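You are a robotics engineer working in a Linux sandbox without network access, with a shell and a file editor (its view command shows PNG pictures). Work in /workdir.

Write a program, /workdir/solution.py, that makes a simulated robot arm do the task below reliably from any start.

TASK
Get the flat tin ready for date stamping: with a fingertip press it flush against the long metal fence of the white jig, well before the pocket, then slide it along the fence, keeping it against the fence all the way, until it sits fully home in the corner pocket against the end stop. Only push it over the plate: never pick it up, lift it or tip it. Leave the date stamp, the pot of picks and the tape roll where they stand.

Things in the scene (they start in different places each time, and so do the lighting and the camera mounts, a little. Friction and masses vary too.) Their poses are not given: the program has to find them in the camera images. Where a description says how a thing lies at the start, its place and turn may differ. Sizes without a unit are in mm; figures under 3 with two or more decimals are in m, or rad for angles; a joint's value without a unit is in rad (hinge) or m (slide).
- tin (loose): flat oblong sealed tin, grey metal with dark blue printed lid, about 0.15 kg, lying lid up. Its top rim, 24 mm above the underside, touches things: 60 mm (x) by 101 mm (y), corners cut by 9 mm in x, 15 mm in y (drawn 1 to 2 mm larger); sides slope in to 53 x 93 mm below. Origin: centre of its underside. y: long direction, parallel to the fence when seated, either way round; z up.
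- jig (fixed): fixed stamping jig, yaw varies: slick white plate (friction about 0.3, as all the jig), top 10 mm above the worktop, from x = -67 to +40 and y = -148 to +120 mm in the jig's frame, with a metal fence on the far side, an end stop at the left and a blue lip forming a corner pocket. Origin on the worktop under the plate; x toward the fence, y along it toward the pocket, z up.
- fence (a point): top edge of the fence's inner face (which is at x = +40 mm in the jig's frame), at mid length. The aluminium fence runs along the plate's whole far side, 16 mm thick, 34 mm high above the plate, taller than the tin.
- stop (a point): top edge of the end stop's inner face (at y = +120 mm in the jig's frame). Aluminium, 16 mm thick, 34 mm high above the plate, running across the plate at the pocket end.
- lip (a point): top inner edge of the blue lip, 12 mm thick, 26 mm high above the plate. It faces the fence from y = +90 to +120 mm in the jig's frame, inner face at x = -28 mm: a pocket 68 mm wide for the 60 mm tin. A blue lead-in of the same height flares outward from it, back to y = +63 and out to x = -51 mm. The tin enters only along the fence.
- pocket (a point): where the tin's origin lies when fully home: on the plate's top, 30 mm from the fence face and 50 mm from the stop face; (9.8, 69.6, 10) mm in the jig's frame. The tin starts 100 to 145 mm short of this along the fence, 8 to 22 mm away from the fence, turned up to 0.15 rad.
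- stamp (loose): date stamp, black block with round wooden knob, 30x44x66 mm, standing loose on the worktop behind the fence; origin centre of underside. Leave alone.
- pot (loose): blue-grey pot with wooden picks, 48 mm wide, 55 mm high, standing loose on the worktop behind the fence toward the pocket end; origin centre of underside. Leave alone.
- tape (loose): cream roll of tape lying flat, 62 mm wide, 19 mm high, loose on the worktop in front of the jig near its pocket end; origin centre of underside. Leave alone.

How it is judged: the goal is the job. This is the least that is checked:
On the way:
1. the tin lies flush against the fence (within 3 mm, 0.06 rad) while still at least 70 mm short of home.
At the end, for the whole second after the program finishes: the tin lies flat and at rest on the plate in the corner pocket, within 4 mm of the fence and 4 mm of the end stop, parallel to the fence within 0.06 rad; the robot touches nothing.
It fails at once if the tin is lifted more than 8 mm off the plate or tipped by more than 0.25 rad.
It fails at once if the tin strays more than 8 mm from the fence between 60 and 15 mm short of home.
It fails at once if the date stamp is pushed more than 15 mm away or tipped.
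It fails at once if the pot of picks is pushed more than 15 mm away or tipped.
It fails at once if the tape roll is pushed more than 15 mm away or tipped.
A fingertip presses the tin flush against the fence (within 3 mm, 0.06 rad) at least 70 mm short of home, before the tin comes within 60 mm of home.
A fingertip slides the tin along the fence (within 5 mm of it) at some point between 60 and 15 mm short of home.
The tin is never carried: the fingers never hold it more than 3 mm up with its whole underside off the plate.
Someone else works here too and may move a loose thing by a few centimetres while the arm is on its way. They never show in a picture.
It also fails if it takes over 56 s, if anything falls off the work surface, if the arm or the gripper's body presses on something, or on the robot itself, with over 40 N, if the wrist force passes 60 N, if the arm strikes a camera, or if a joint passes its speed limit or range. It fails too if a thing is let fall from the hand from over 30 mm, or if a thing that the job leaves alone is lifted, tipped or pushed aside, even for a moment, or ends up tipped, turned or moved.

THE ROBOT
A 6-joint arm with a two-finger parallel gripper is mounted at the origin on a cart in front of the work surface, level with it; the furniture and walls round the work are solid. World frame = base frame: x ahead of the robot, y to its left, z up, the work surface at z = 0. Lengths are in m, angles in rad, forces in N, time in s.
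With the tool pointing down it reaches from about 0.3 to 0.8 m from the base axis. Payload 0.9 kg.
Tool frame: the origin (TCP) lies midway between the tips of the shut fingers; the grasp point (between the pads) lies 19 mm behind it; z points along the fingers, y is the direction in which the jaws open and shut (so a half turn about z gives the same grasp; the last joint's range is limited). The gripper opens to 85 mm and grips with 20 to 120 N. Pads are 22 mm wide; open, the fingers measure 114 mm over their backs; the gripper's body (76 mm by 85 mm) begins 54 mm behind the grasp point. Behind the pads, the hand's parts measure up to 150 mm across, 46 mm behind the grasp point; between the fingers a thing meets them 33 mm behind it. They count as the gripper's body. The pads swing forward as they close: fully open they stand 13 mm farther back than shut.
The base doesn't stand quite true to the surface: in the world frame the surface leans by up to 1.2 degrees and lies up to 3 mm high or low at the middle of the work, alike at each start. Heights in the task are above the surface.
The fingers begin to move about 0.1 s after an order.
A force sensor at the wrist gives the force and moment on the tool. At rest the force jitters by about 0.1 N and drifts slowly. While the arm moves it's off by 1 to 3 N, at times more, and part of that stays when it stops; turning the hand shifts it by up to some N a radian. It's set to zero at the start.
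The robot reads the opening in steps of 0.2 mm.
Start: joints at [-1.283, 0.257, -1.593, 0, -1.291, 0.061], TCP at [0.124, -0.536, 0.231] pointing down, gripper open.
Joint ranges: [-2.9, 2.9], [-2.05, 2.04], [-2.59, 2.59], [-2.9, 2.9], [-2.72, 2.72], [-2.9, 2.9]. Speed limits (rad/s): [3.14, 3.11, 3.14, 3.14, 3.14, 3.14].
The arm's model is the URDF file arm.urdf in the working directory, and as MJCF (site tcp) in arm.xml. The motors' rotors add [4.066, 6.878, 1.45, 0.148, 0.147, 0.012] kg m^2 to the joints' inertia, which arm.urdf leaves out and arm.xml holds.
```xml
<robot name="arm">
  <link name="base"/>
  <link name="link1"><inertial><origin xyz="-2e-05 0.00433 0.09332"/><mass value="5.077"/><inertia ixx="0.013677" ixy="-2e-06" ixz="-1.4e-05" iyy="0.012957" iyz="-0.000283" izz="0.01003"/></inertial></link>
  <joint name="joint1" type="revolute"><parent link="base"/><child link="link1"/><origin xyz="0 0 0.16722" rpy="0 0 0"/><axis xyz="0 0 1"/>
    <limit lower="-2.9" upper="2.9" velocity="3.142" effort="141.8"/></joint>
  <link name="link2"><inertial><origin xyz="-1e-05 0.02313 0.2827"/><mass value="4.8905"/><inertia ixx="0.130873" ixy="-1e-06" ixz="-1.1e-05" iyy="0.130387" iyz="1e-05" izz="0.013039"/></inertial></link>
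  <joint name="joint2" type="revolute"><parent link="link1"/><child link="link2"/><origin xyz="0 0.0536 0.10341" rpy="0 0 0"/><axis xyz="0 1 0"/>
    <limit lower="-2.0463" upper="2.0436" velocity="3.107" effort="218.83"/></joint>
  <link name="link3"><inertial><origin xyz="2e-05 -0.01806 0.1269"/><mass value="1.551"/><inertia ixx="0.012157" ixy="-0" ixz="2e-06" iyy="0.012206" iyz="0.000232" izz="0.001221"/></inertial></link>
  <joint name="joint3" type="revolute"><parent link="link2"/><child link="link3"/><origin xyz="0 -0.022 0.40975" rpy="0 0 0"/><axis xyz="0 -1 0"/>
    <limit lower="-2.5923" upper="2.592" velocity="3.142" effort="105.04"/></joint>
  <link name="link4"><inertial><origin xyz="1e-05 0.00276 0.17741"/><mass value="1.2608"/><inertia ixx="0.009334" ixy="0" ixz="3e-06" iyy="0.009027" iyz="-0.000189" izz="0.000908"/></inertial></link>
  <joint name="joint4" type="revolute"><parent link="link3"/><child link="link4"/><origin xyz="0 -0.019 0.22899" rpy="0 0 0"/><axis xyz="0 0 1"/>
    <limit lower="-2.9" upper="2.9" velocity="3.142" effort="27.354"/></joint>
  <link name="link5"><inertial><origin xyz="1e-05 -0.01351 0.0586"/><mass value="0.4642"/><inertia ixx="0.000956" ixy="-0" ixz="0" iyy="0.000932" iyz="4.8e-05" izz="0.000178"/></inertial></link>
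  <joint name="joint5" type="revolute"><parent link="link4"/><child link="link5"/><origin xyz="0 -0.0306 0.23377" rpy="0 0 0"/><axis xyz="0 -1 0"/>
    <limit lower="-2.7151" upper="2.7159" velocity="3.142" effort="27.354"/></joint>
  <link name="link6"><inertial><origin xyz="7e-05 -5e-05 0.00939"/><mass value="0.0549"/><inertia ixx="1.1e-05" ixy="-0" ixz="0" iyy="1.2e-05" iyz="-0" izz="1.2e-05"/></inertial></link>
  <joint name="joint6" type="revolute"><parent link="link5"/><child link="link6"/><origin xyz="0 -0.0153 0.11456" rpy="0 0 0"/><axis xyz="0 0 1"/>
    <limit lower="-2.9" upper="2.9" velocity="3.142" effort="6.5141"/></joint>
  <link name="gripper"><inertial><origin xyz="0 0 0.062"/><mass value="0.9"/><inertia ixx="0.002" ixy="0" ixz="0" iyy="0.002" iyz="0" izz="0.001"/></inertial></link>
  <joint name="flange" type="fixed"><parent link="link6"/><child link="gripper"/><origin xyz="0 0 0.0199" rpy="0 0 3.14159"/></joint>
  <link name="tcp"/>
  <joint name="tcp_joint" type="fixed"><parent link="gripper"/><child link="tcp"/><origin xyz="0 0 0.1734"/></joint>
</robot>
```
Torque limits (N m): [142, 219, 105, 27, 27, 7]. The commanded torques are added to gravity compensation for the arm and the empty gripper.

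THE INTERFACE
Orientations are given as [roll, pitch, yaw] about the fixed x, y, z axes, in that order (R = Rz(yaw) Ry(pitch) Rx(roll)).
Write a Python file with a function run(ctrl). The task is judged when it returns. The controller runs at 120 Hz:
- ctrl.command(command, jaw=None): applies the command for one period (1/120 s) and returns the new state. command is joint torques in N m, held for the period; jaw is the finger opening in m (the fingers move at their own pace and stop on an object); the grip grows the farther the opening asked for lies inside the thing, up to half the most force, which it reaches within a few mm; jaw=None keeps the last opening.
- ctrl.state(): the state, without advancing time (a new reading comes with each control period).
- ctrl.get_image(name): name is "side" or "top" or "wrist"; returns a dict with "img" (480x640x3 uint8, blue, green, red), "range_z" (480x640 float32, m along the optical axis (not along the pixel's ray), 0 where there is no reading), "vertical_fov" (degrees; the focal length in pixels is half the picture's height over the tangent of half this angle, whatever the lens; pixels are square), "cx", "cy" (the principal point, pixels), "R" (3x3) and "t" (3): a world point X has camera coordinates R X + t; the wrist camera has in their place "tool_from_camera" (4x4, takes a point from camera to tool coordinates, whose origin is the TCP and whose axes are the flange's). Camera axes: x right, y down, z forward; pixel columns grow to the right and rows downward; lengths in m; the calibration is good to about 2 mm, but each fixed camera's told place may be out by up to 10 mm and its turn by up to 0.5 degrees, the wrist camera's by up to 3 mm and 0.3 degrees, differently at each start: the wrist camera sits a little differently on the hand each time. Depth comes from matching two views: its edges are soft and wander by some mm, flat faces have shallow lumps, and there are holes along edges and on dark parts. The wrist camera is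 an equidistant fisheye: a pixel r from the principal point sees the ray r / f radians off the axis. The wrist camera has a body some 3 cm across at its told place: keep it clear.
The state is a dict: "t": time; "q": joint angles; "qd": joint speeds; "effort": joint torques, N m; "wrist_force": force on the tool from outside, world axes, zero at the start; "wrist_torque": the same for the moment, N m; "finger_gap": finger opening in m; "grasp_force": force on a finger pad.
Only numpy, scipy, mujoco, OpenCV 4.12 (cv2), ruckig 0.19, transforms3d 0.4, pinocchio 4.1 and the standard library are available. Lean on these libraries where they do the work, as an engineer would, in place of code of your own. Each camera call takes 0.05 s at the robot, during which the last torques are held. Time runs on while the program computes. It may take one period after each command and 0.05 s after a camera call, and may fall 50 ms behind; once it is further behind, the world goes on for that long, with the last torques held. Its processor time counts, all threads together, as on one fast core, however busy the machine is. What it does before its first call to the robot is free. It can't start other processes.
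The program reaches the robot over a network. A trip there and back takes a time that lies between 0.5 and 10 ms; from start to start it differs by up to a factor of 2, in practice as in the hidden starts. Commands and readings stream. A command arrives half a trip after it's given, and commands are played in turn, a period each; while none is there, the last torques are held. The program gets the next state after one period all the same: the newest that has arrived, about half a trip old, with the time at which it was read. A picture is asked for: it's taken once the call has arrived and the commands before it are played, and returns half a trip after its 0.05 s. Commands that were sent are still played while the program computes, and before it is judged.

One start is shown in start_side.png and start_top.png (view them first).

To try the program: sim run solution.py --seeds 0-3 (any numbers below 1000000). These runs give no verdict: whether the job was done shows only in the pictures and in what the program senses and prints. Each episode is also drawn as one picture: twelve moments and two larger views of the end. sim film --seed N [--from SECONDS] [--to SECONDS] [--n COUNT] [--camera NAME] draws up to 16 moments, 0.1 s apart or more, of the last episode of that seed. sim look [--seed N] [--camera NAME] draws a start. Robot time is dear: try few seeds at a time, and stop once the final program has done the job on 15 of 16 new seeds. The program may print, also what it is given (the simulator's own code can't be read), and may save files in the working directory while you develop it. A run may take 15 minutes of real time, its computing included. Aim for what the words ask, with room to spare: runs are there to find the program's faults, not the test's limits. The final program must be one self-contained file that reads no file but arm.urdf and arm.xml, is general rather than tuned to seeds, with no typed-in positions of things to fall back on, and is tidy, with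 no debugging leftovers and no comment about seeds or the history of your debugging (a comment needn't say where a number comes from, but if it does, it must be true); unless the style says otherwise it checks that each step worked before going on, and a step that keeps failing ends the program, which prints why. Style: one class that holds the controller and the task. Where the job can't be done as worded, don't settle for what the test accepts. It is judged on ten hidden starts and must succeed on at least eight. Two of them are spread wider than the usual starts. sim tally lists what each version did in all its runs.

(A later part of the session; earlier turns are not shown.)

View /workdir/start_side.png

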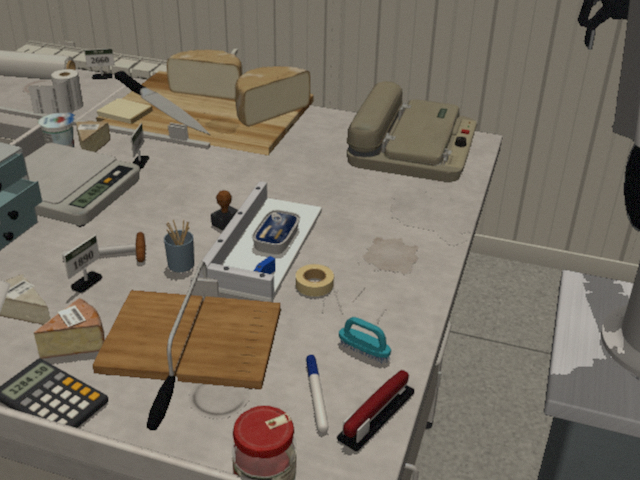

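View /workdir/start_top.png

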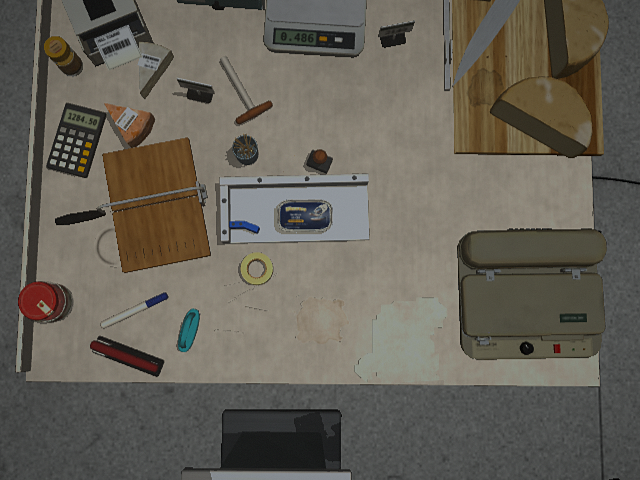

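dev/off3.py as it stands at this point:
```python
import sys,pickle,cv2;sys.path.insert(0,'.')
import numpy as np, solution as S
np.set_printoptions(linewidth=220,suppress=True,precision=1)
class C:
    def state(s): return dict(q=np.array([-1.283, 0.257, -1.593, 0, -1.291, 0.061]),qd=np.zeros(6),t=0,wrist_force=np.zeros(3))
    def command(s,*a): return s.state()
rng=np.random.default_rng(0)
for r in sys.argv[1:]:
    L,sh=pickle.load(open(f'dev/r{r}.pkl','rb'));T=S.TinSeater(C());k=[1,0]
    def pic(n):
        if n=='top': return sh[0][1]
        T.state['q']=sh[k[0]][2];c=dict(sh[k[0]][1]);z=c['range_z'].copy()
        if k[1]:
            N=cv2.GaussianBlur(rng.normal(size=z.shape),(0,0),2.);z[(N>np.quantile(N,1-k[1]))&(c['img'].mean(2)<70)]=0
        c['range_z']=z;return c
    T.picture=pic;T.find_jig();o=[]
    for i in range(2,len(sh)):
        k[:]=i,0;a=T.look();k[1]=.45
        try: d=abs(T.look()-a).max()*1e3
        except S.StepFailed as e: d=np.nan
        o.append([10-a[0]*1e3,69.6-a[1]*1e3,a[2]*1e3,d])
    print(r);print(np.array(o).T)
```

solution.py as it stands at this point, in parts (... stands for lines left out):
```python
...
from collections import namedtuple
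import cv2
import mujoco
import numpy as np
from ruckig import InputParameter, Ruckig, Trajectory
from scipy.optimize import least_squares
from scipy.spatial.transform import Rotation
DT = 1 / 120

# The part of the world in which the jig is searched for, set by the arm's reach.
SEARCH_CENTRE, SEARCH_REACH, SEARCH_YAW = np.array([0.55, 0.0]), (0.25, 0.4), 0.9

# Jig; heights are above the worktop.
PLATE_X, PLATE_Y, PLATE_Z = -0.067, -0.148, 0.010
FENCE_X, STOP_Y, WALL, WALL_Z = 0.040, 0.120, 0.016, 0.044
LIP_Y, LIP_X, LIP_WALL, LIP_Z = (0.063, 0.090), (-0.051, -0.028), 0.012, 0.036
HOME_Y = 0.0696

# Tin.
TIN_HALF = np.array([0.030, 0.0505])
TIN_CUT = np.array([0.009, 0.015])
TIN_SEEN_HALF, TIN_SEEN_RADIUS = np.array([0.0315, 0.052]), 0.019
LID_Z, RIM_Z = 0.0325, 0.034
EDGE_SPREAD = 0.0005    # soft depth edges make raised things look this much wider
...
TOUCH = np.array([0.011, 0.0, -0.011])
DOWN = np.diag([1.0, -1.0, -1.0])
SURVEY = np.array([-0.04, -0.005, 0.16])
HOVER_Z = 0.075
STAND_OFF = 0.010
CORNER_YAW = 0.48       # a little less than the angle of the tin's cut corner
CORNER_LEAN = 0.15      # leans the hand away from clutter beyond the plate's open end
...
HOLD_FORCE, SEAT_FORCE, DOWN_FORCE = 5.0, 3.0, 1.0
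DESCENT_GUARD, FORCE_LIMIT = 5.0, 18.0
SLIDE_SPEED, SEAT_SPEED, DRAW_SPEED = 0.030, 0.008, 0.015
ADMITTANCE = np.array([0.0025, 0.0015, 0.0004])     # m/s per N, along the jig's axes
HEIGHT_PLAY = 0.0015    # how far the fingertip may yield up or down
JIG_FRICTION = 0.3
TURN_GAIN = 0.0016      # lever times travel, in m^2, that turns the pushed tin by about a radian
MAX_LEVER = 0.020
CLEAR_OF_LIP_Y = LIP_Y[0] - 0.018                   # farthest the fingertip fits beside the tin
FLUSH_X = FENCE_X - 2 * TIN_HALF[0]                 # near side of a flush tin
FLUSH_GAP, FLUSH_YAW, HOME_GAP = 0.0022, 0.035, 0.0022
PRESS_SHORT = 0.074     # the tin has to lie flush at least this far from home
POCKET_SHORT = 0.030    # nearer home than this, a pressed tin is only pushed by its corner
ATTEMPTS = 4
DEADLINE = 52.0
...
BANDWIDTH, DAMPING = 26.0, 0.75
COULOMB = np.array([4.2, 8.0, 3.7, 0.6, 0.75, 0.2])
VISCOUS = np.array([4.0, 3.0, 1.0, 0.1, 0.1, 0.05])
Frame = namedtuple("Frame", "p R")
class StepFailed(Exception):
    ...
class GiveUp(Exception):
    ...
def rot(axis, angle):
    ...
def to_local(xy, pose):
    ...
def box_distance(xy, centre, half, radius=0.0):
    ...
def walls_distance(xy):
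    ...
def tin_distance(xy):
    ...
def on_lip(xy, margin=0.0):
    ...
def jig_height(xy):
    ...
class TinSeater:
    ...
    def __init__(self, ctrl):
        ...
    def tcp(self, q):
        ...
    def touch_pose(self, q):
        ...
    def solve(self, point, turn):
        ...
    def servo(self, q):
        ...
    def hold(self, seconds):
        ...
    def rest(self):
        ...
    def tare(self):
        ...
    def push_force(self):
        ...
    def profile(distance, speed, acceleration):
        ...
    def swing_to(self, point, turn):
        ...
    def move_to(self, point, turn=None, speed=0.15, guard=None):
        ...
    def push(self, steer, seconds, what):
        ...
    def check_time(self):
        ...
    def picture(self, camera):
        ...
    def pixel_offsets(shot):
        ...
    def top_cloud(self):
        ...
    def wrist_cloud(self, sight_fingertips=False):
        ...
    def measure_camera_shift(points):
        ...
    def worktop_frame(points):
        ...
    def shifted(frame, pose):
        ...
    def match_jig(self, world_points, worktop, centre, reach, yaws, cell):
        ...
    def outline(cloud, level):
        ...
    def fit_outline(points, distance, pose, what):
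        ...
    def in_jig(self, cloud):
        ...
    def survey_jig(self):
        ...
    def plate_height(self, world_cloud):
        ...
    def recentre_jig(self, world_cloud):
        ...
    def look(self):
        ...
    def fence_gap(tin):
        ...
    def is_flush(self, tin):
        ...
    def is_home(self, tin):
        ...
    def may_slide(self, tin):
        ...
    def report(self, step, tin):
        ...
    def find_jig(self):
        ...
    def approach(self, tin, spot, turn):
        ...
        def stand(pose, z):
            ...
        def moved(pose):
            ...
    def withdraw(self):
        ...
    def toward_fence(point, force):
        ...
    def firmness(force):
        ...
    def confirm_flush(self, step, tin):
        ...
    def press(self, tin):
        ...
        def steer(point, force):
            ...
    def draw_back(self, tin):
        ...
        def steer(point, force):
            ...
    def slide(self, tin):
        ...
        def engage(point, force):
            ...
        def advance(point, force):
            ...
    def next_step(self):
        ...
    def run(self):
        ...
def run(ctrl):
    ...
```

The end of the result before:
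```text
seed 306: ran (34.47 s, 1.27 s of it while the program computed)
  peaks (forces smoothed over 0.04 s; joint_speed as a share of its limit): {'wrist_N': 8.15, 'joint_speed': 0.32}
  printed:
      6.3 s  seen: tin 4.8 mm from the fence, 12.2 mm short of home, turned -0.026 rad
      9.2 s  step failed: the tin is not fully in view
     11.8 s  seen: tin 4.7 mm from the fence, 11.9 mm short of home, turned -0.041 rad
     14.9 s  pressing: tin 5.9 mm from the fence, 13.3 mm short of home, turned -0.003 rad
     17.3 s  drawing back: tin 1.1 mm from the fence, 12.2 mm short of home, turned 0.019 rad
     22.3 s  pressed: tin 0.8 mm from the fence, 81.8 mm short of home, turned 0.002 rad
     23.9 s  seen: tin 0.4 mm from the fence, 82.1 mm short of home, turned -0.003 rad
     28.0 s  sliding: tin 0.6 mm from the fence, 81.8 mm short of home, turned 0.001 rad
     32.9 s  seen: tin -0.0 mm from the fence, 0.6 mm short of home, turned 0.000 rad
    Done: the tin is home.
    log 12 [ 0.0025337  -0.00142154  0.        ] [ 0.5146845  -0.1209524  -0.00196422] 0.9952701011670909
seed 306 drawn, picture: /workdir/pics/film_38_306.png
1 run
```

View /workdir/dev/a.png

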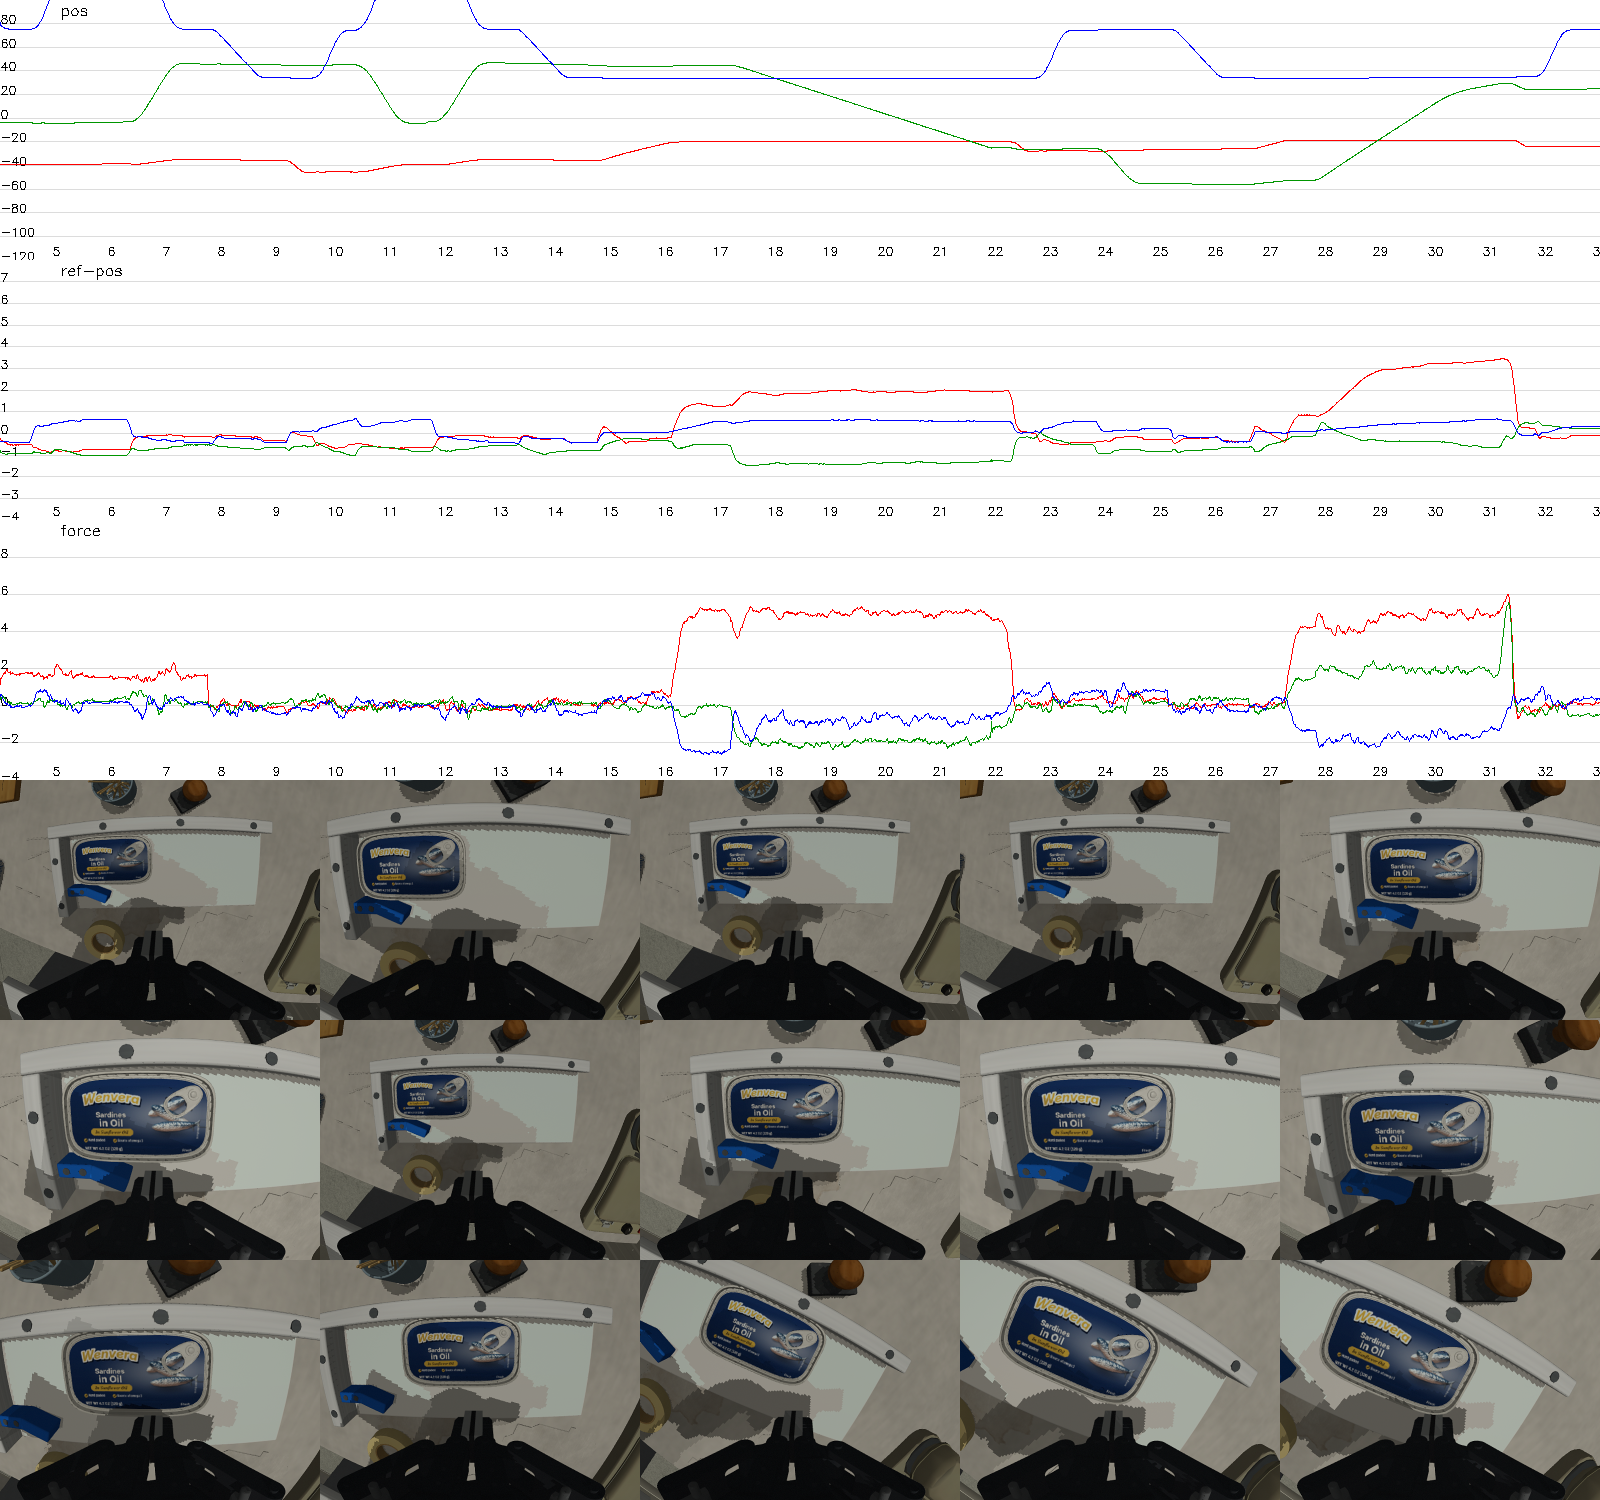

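```bash
cd /workdir; cat > dev/off5.py <<'E'
import sys,pickle,cv2;sys.path.insert(0,'.')
import numpy as np, solution as S
class C:
    def state(s): return dict(q=np.array([-1.283, 0.257, -1.593, 0, -1.291, 0.061]),qd=np.zeros(6),t=0,wrist_force=np.zeros(3))
    def command(s,*a): return s.state()
L,sh=pickle.load(open('dev/r12.pkl','rb'));T=S.TinSeater(C());T.depth_scale=.99527;T.camera_shift=np.array([.00253,-.00142,0]);o=[]
for i in range(4,len(sh)):
    T.jig=S.Frame(*sh[i][4]);T.state['q']=sh[i][2];T.picture=lambda n:sh[i][1]
    try: T.report(str(i),T.look())
    except S.StepFailed as e: print(i,e)
    if i in(6,9):
        cl=T.in_jig(T.wrist_cloud());im=sh[i][1]['img'].copy();b=abs(cl[...,2]-S.LID_Z)<.005;l=S.on_lip(cl,.003)
        im[b&l]=(255,0,0);im[b&~l]=(0,255,0);o.append(im)
cv2.imwrite('dev/a.png',np.hstack(o))
E
python3 dev/off5.py
```

View /workdir/dev/a.png

```text
  0.0 s  4: tin 4.8 mm from the fence, 12.2 mm short of home, turned -0.026 rad
  0.0 s  5: tin 5.7 mm from the fence, 12.9 mm short of home, turned -0.017 rad
6 the tin is not fully in view
  0.0 s  7: tin 4.7 mm from the fence, 11.9 mm short of home, turned -0.041 rad
  0.0 s  8: tin 5.7 mm from the fence, 12.6 mm short of home, turned -0.012 rad
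  0.0 s  9: tin 5.9 mm from the fence, 13.3 mm short of home, turned -0.003 rad
  0.0 s  10: tin 1.1 mm from the fence, 12.2 mm short of home, turned 0.019 rad
  0.0 s  11: tin 0.8 mm from the fence, 81.8 mm short of home, turned 0.002 rad
  0.0 s  12: tin 0.4 mm from the fence, 82.1 mm short of home, turned -0.003 rad
  0.0 s  13: tin -0.2 mm from the fence, 82.6 mm short of home, turned 0.002 rad
  0.0 s  14: tin 0.2 mm from the fence, 82.2 mm short of home, turned -0.002 rad
  0.0 s  15: tin 0.6 mm from the fence, 81.8 mm short of home, turned 0.001 rad
  0.0 s  16: tin -0.0 mm from the fence, 0.6 mm short of home, turned 0.000 rad
```

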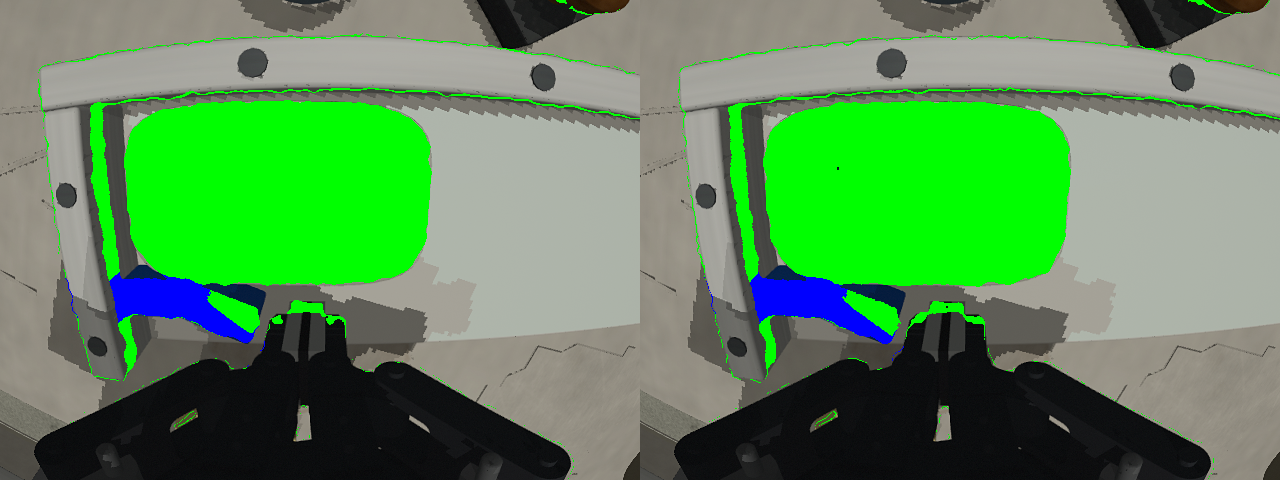

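```bash
cd /workdir; sed -i 's/(-0.051, -0.028), 0.012/(-0.040, -0.028), 0.012/' solution.py; python3 dev/off5.py; OMP_NUM_THREADS=1 python3 dev/off3.py 2 7 | grep -A2 '^[0-9]'; python3 -m pyflakes solution.py 2>&1 | head; for r in 400-403 404-407; do sim run solution.py --seeds $r | grep -v drawn; done
```

```text
  0.0 s  4: tin 4.8 mm from the fence, 12.2 mm short of home, turned -0.025 rad
  0.0 s  5: tin 5.7 mm from the fence, 12.9 mm short of home, turned -0.020 rad
  0.0 s  6: tin 5.8 mm from the fence, 13.1 mm short of home, turned -0.002 rad
  0.0 s  7: tin 4.6 mm from the fence, 11.9 mm short of home, turned -0.043 rad
  0.0 s  8: tin 5.6 mm from the fence, 12.6 mm short of home, turned -0.014 rad
  0.0 s  9: tin 5.9 mm from the fence, 13.3 mm short of home, turned -0.005 rad
  0.0 s  10: tin 1.1 mm from the fence, 12.2 mm short of home, turned 0.019 rad
  0.0 s  11: tin 0.8 mm from the fence, 81.8 mm short of home, turned 0.002 rad
  0.0 s  12: tin 0.4 mm from the fence, 82.1 mm short of home, turned -0.003 rad
  0.0 s  13: tin -0.2 mm from the fence, 82.6 mm short of home, turned 0.002 rad
  0.0 s  14: tin 0.2 mm from the fence, 82.2 mm short of home, turned -0.002 rad
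  0.0 s  15: tin 0.6 mm from the fence, 81.8 mm short of home, turned 0.001 rad
  0.0 s  16: tin -0.0 mm from the fence, 0.6 mm short of home, turned 0.000 rad
seed 400: ran (27.97 s, 1.77 s of it while the program computed)
  peaks (forces smoothed over 0.04 s; joint_speed as a share of its limit): {'wrist_N': 7.35, 'joint_speed': 0.32}
  printed:
      7.1 s  seen: tin 18.4 mm from the fence, 138.7 mm short of home, turned -0.041 rad
     10.2 s  pressing: tin 18.0 mm from the fence, 137.5 mm short of home, turned -0.040 rad
     13.8 s  pressed: tin 0.6 mm from the fence, 135.7 mm short of home, turned 0.003 rad
     15.4 s  seen: tin 0.1 mm from the fence, 135.6 mm short of home, turned -0.011 rad
     19.5 s  sliding: tin 0.6 mm from the fence, 135.5 mm short of home, turned -0.005 rad
     26.4 s  seen: tin -0.3 mm from the fence, 0.3 mm short of home, turned 0.002 rad
    Done: the tin is home.
seed 401: ran (25.96 s, 1.38 s of it while the program computed)
  peaks (forces smoothed over 0.04 s; joint_speed as a share of its limit): {'wrist_N': 7.63, 'joint_speed': 0.32}
  printed:
      6.5 s  seen: tin 9.6 mm from the fence, 118.6 mm short of home, turned 0.096 rad
      9.5 s  pressing: tin 9.9 mm from the fence, 118.0 mm short of home, turned 0.104 rad
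     12.3 s  pressed: tin 0.8 mm from the fence, 120.7 mm short of home, turned -0.006 rad
     13.9 s  seen: tin 0.4 mm from the fence, 120.7 mm short of home, turned -0.008 rad
     18.0 s  sliding: tin 0.4 mm from the fence, 120.0 mm short of home, turned -0.006 rad
     24.4 s  seen: tin -0.4 mm from the fence, -0.0 mm short of home, turned -0.011 rad
    Done: the tin is home.
seed 402: ran (29.3 s, 1.62 s of it while the program computed)
  peaks (forces smoothed over 0.04 s; joint_speed as a share of its limit): {'wrist_N': 6.89, 'joint_speed': 0.32}
  printed:
      7.0 s  seen: tin 23.4 mm from the fence, 145.8 mm short of home, turned 0.305 rad
     10.0 s  pressing: tin 23.8 mm from the fence, 145.2 mm short of home, turned 0.293 rad
     14.6 s  pressed: tin 0.8 mm from the fence, 154.7 mm short of home, turned -0.002 rad
     16.1 s  seen: tin 0.1 mm from the fence, 154.6 mm short of home, turned -0.004 rad
     20.2 s  sliding: tin 0.4 mm from the fence, 153.8 mm short of home, turned -0.006 rad
     27.8 s  seen: tin -0.4 mm from the fence, -0.2 mm short of home, turned -0.010 rad
    Done: the tin is home.
seed 403: ran (27.25 s, 1.76 s of it while the program computed)
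  peaks (forces smoothed over 0.04 s; joint_speed as a share of its limit): {'wrist_N': 7.21, 'joint_speed': 0.32}
  printed:
      7.0 s  seen: tin 13.8 mm from the fence, 131.3 mm short of home, turned 0.115 rad
     10.0 s  pressing: tin 14.0 mm from the fence, 130.3 mm short of home, turned 0.111 rad
     13.3 s  pressed: tin 0.8 mm from the fence, 133.4 mm short of home, turned 0.001 rad
     14.8 s  seen: tin 0.1 mm from the fence, 133.3 mm short of home, turned -0.004 rad
     18.9 s  sliding: tin 0.3 mm from the fence, 132.5 mm short of home, turned 0.003 rad
     25.7 s  seen: tin -0.2 mm from the fence, 0.2 mm short of home, turned 0.004 rad
    Done: the tin is home.
4 run
seed 404: ran (26.46 s, 1.36 s of it while the program computed)
  peaks (forces smoothed over 0.04 s; joint_speed as a share of its limit): {'wrist_N': 6.97, 'joint_speed': 0.32}
  printed:
      6.4 s  seen: tin 16.9 mm from the fence, 128.6 mm short of home, turned -0.014 rad
      9.4 s  pressing: tin 16.9 mm from the fence, 126.9 mm short of home, turned -0.006 rad
     12.8 s  pressed: tin 0.6 mm from the fence, 126.3 mm short of home, turned -0.002 rad
     14.3 s  seen: tin 0.1 mm from the fence, 126.3 mm short of home, turned 0.003 rad
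     18.3 s  sliding: tin 0.2 mm from the fence, 125.4 mm short of home, turned -0.009 rad
     24.9 s  seen: tin -0.4 mm from the fence, 0.3 mm short of home, turned 0.003 rad
    Done: the tin is home.
seed 405: ran (28.58 s, 1.44 s of it while the program computed)
  peaks (forces smoothed over 0.04 s; joint_speed as a share of its limit): {'wrist_N': 7.53, 'joint_speed': 0.32}
  printed:
      6.7 s  seen: tin 34.2 mm from the fence, 131.7 mm short of home, turned -0.068 rad
      9.8 s  pressing: tin 33.5 mm from the fence, 130.5 mm short of home, turned -0.063 rad
     14.7 s  pressed: tin 0.5 mm from the fence, 127.9 mm short of home, turned -0.003 rad
     16.3 s  seen: tin 0.2 mm from the fence, 128.2 mm short of home, turned -0.011 rad
     20.4 s  sliding: tin 0.3 mm from the fence, 127.4 mm short of home, turned -0.001 rad
     27.0 s  seen: tin -0.0 mm from the fence, 0.7 mm short of home, turned 0.005 rad
    Done: the tin is home.
seed 406: ran (25.79 s, 1.16 s of it while the program computed)
  peaks (forces smoothed over 0.04 s; joint_speed as a share of its limit): {'wrist_N': 7.1, 'joint_speed': 0.32}
  printed:
      6.2 s  seen: tin 8.6 mm from the fence, 128.7 mm short of home, turned -0.007 rad
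      9.3 s  pressing: tin 8.4 mm from the fence, 127.3 mm short of home, turned -0.022 rad
     12.0 s  pressed: tin 0.7 mm from the fence, 126.9 mm short of home, turned -0.004 rad
     13.5 s  seen: tin 0.1 mm from the fence, 126.9 mm short of home, turned 0.013 rad
     17.6 s  sliding: tin 0.3 mm from the fence, 126.4 mm short of home, turned -0.006 rad
     24.2 s  seen: tin -0.0 mm from the fence, 0.4 mm short of home, turned 0.004 rad
    Done: the tin is home.
seed 407: ran (27.81 s, 1.66 s of it while the program computed)
  peaks (forces smoothed over 0.04 s; joint_speed as a share of its limit): {'wrist_N': 7.38, 'joint_speed': 0.32}
  printed:
      6.9 s  seen: tin 21.7 mm from the fence, 132.5 mm short of home, turned 0.105 rad
      9.9 s  pressing: tin 21.6 mm from the fence, 131.0 mm short of home, turned 0.102 rad
     13.8 s  pressed: tin 0.7 mm from the fence, 133.9 mm short of home, turned -0.002 rad
     15.3 s  seen: tin 0.3 mm from the fence, 134.1 mm short of home, turned -0.003 rad
     19.3 s  sliding: tin 0.2 mm from the fence, 133.1 mm short of home, turned -0.013 rad
     26.3 s  seen: tin -0.2 mm from the fence, -0.0 mm short of home, turned -0.011 rad
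    Done: the tin is home.
4 run
/workdir/solution.py:472: RuntimeWarning: invalid value encountered in scalar divide
  self.depth_scale *= float(drop / (drop + from_low - from_high))
Traceback (most recent call last):
  File "/workdir/dev/off3.py", line 16, in <module>
    T.picture=pic;T.find_jig();o=[]
                  ~~~~~~~~~~^^
  File "/workdir/solution.py", line 474, in find_jig
    self.survey_jig()
    ~~~~~~~~~~~~~~~^^
  File "/workdir/solution.py", line 387, in survey_jig
    self.jig = self.match_jig(points, self.worktop_frame(points), self.jig.p[:2],
                                      ~~~~~~~~~~~~~~~~~~^^^^^^^^
  File "/workdir/solution.py", line 317, in worktop_frame
    raise StepFailed("the worktop is not in view")
solution.StepFailed: the worktop is not in view
```

```bash
cd /workdir; for r in 408-411 412-415; do sim run solution.py --seeds $r | grep -v drawn; done; python3 -c "
import cv2,numpy as np,glob
I=[cv2.resize(cv2.imread(glob.glob(f'pics/film_*_{s}.png')[0])[675:,:600],(480,360)) for s in range(400,416)]
cv2.imwrite('dev/a.png',np.vstack([np.hstack(I[i:i+4]) for i in range(0,16,4)]))"; sim tally
```

View /workdir/dev/a.png

```text
seed 408: ran (28.45 s, 1.89 s of it while the program computed)
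  peaks (forces smoothed over 0.04 s; joint_speed as a share of its limit): {'wrist_N': 7.22, 'joint_speed': 0.32}
  printed:
      7.0 s  seen: tin 25.3 mm from the fence, 134.7 mm short of home, turned 0.074 rad
     10.1 s  pressing: tin 25.0 mm from the fence, 133.6 mm short of home, turned 0.077 rad
     14.2 s  pressed: tin 0.8 mm from the fence, 135.6 mm short of home, turned 0.000 rad
     15.8 s  seen: tin 0.3 mm from the fence, 135.6 mm short of home, turned -0.007 rad
     20.0 s  sliding: tin 0.5 mm from the fence, 134.9 mm short of home, turned -0.005 rad
     26.9 s  seen: tin -0.2 mm from the fence, -0.1 mm short of home, turned 0.000 rad
    Done: the tin is home.
seed 409: ran (28.42 s, 1.82 s of it while the program computed)
  peaks (forces smoothed over 0.04 s; joint_speed as a share of its limit): {'wrist_N': 7.67, 'joint_speed': 0.32}
  printed:
      7.0 s  seen: tin 19.4 mm from the fence, 142.3 mm short of home, turned 0.169 rad
     10.1 s  pressing: tin 19.9 mm from the fence, 141.2 mm short of home, turned 0.149 rad
     14.0 s  pressed: tin 0.5 mm from the fence, 145.4 mm short of home, turned -0.001 rad
     15.6 s  seen: tin 0.1 mm from the fence, 146.0 mm short of home, turned 0.007 rad
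     19.6 s  sliding: tin 0.1 mm from the fence, 145.2 mm short of home, turned -0.002 rad
     26.9 s  seen: tin -0.0 mm from the fence, 0.5 mm short of home, turned 0.008 rad
    Done: the tin is home.
seed 410: ran (29.87 s, 1.98 s of it while the program computed)
  peaks (forces smoothed over 0.04 s; joint_speed as a share of its limit): {'wrist_N': 7.1, 'joint_speed': 0.32}
  printed:
      7.3 s  seen: tin 35.6 mm from the fence, 142.2 mm short of home, turned -0.076 rad
     10.4 s  pressing: tin 35.2 mm from the fence, 140.7 mm short of home, turned -0.089 rad
     15.8 s  pressed: tin 0.8 mm from the fence, 137.3 mm short of home, turned 0.009 rad
     17.3 s  seen: tin 0.2 mm from the fence, 137.5 mm short of home, turned -0.017 rad
     21.3 s  sliding: tin 0.4 mm from the fence, 137.2 mm short of home, turned -0.003 rad
     28.3 s  seen: tin -0.0 mm from the fence, 0.4 mm short of home, turned 0.001 rad
    Done: the tin is home.
seed 411: ran (26.96 s, 1.8 s of it while the program computed)
  peaks (forces smoothed over 0.04 s; joint_speed as a share of its limit): {'wrist_N': 7.13, 'joint_speed': 0.32}
  printed:
      7.1 s  seen: tin 10.3 mm from the fence, 127.1 mm short of home, turned 0.153 rad
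     10.0 s  pressing: tin 10.1 mm from the fence, 126.0 mm short of home, turned 0.151 rad
     13.0 s  pressed: tin 0.6 mm from the fence, 130.4 mm short of home, turned -0.010 rad
     14.5 s  seen: tin 0.7 mm from the fence, 130.6 mm short of home, turned 0.002 rad
     18.7 s  sliding: tin 0.5 mm from the fence, 129.4 mm short of home, turned -0.008 rad
     25.4 s  seen: tin -0.1 mm from the fence, 0.3 mm short of home, turned -0.011 rad
    Done: the tin is home.
4 run
seed 412: ran (25.39 s, 1.1 s of it while the program computed)
  peaks (forces smoothed over 0.04 s; joint_speed as a share of its limit): {'wrist_N': 7.19, 'joint_speed': 0.32}
  printed:
      6.2 s  seen: tin 13.7 mm from the fence, 103.5 mm short of home, turned -0.132 rad
      9.1 s  pressing: tin 13.6 mm from the fence, 102.5 mm short of home, turned -0.146 rad
     12.6 s  pressed: tin 0.9 mm from the fence, 98.2 mm short of home, turned 0.000 rad
     14.1 s  seen: tin 0.1 mm from the fence, 98.1 mm short of home, turned -0.006 rad
     18.1 s  sliding: tin 0.3 mm from the fence, 97.7 mm short of home, turned -0.007 rad
     23.9 s  seen: tin -0.3 mm from the fence, 0.2 mm short of home, turned -0.005 rad
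    Done: the tin is home.
seed 413: ran (28.08 s, 1.02 s of it while the program computed)
  peaks (forces smoothed over 0.04 s; joint_speed as a share of its limit): {'wrist_N': 6.76, 'joint_speed': 0.32}
  printed:
      6.2 s  seen: tin 27.7 mm from the fence, 141.5 mm short of home, turned -0.010 rad
      9.3 s  pressing: tin 27.3 mm from the fence, 139.9 mm short of home, turned 0.001 rad
     13.8 s  pressed: tin 0.7 mm from the fence, 139.9 mm short of home, turned -0.000 rad
     15.3 s  seen: tin 0.2 mm from the fence, 139.9 mm short of home, turned 0.004 rad
     19.4 s  sliding: tin 0.7 mm from the fence, 139.8 mm short of home, turned -0.007 rad
     26.6 s  seen: tin -0.1 mm from the fence, 0.4 mm short of home, turned -0.011 rad
    Done: the tin is home.
seed 414: ran (25.55 s, 1.02 s of it while the program computed)
  peaks (forces smoothed over 0.04 s; joint_speed as a share of its limit): {'wrist_N': 7.25, 'joint_speed': 0.32}
  printed:
      6.2 s  seen: tin 15.6 mm from the fence, 102.1 mm short of home, turned 0.027 rad
      9.1 s  pressing: tin 16.2 mm from the fence, 101.2 mm short of home, turned 0.022 rad
     12.5 s  pressed: tin 0.8 mm from the fence, 101.8 mm short of home, turned -0.006 rad
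     14.0 s  seen: tin 0.5 mm from the fence, 102.0 mm short of home, turned 0.001 rad
     18.2 s  sliding: tin 0.5 mm from the fence, 101.4 mm short of home, turned -0.010 rad
     24.0 s  seen: tin 0.1 mm from the fence, 0.2 mm short of home, turned -0.009 rad
    Done: the tin is home.
seed 415: ran (25.65 s, 0.99 s of it while the program computed)
  peaks (forces smoothed over 0.04 s; joint_speed as a share of its limit): {'wrist_N': 7.07, 'joint_speed': 0.32}
  printed:
      6.4 s  seen: tin 10.5 mm from the fence, 107.2 mm short of home, turned 0.130 rad
      9.3 s  pressing: tin 10.9 mm from the fence, 106.4 mm short of home, turned 0.123 rad
     12.3 s  pressed: tin 0.7 mm from the fence, 109.8 mm short of home, turned -0.006 rad
     13.9 s  seen: tin 0.4 mm from the fence, 110.0 mm short of home, turned -0.008 rad
     18.0 s  sliding: tin 0.4 mm from the fence, 109.2 mm short of home, turned -0.005 rad
     24.1 s  seen: tin -0.2 mm from the fence, 0.3 mm short of home, turned -0.002 rad
    Done: the tin is home.
4 run
versions 1-1: 1 runs
version 2, dev/cap2.py: 1 runs, on seeds 1; peak wrist force 1 N, highest fall 0 mm, largest shift of a thing to be left alone 0 mm
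version 3, dev/logged.py: 5 runs, on seeds 0-2,5,9; peak wrist force 9 N, highest fall 0 mm, largest shift of a thing to be left alone 0 mm
version 4, dev/logged.py: 1 runs, on seeds 9; peak wrist force 8 N, highest fall 0 mm, largest shift of a thing to be left alone 0 mm
version 5, dev/back.py: 1 runs, on seeds 0; peak wrist force 7 N, highest fall 0 mm, largest shift of a thing to be left alone 0 mm
version 6, dev/inj.py: 1 runs, on seeds 6; peak wrist force 7 N, highest fall 0 mm, largest shift of a thing to be left alone 0 mm
version 7, solution.py: 4 runs, on seeds 100-103; peak wrist force 8 N, highest fall 0 mm, largest shift of a thing to be left alone 0 mm
version 8, solution.py: 11 runs, on seeds 6,100,103,200-207; peak wrist force 8 N, highest fall 0 mm, largest shift of a thing to be left alone 0 mm
version 9, dev/logged.py: 2 runs, on seeds 200,206; peak wrist force 7 N, highest fall 0 mm, largest shift of a thing to be left alone 0 mm
version 10, dev/logged.py: 2 runs, on seeds 2,200; peak wrist force 7 N, highest fall 0 mm, largest shift of a thing to be left alone 0 mm
version 11, solution.py: 8 runs, on seeds 300-307; peak wrist force 22 N, highest fall 0 mm, largest shift of a thing to be left alone 0 mm
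version 12, dev/logged.py: 1 runs, on seeds 306; peak wrist force 8 N, highest fall 0 mm, largest shift of a thing to be left alone 0 mm
version 13, solution.py as it stands: 16 runs, on seeds 400-415; peak wrist force 8 N, highest fall 0 mm, largest shift of a thing to be left alone 0 mm
```

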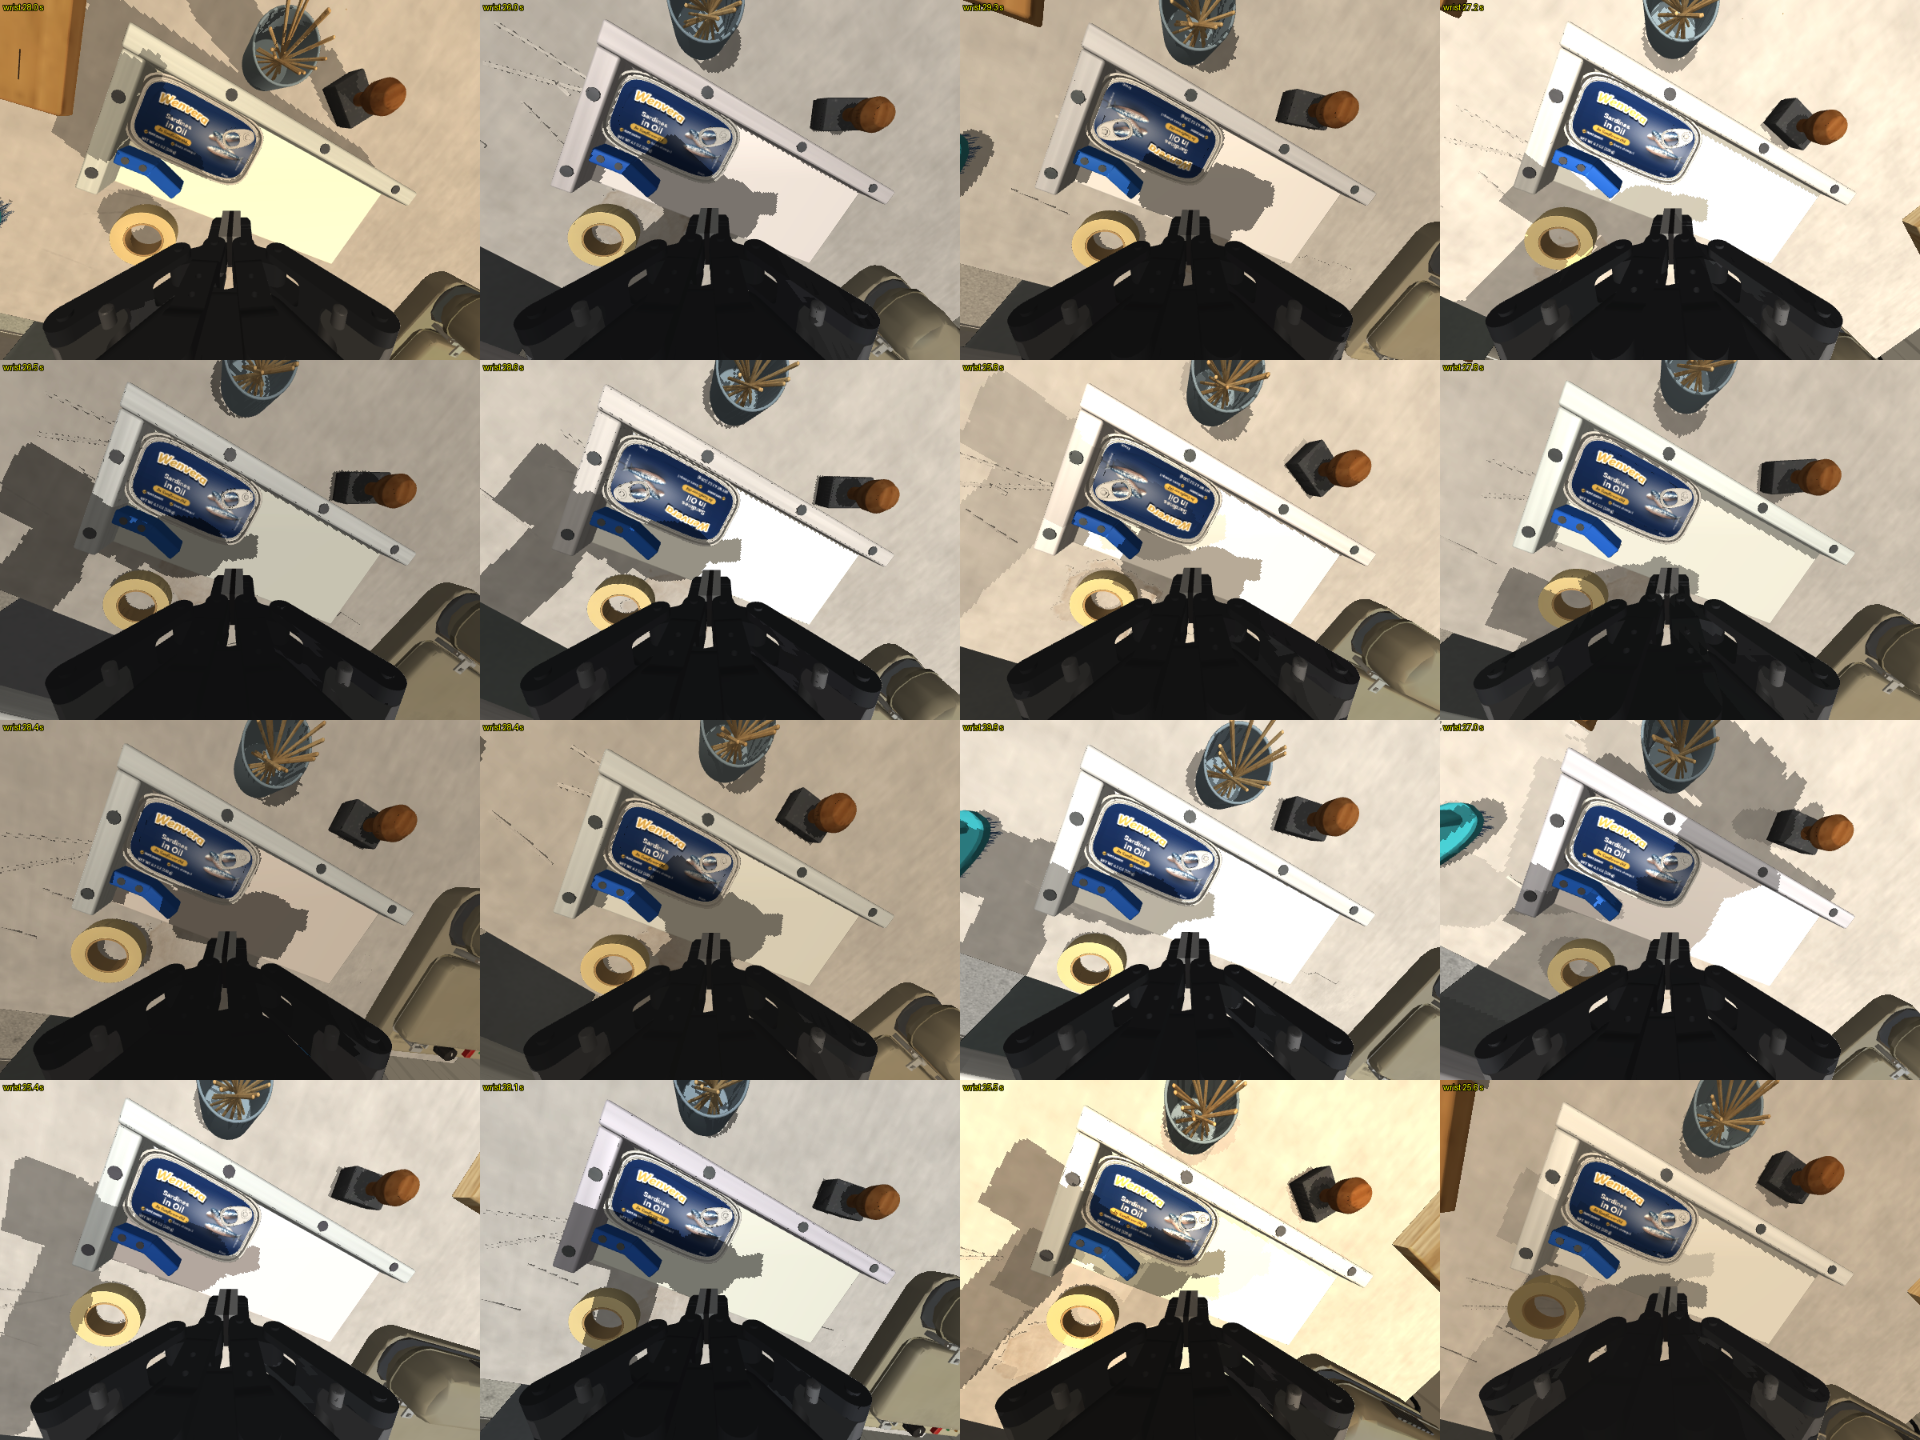

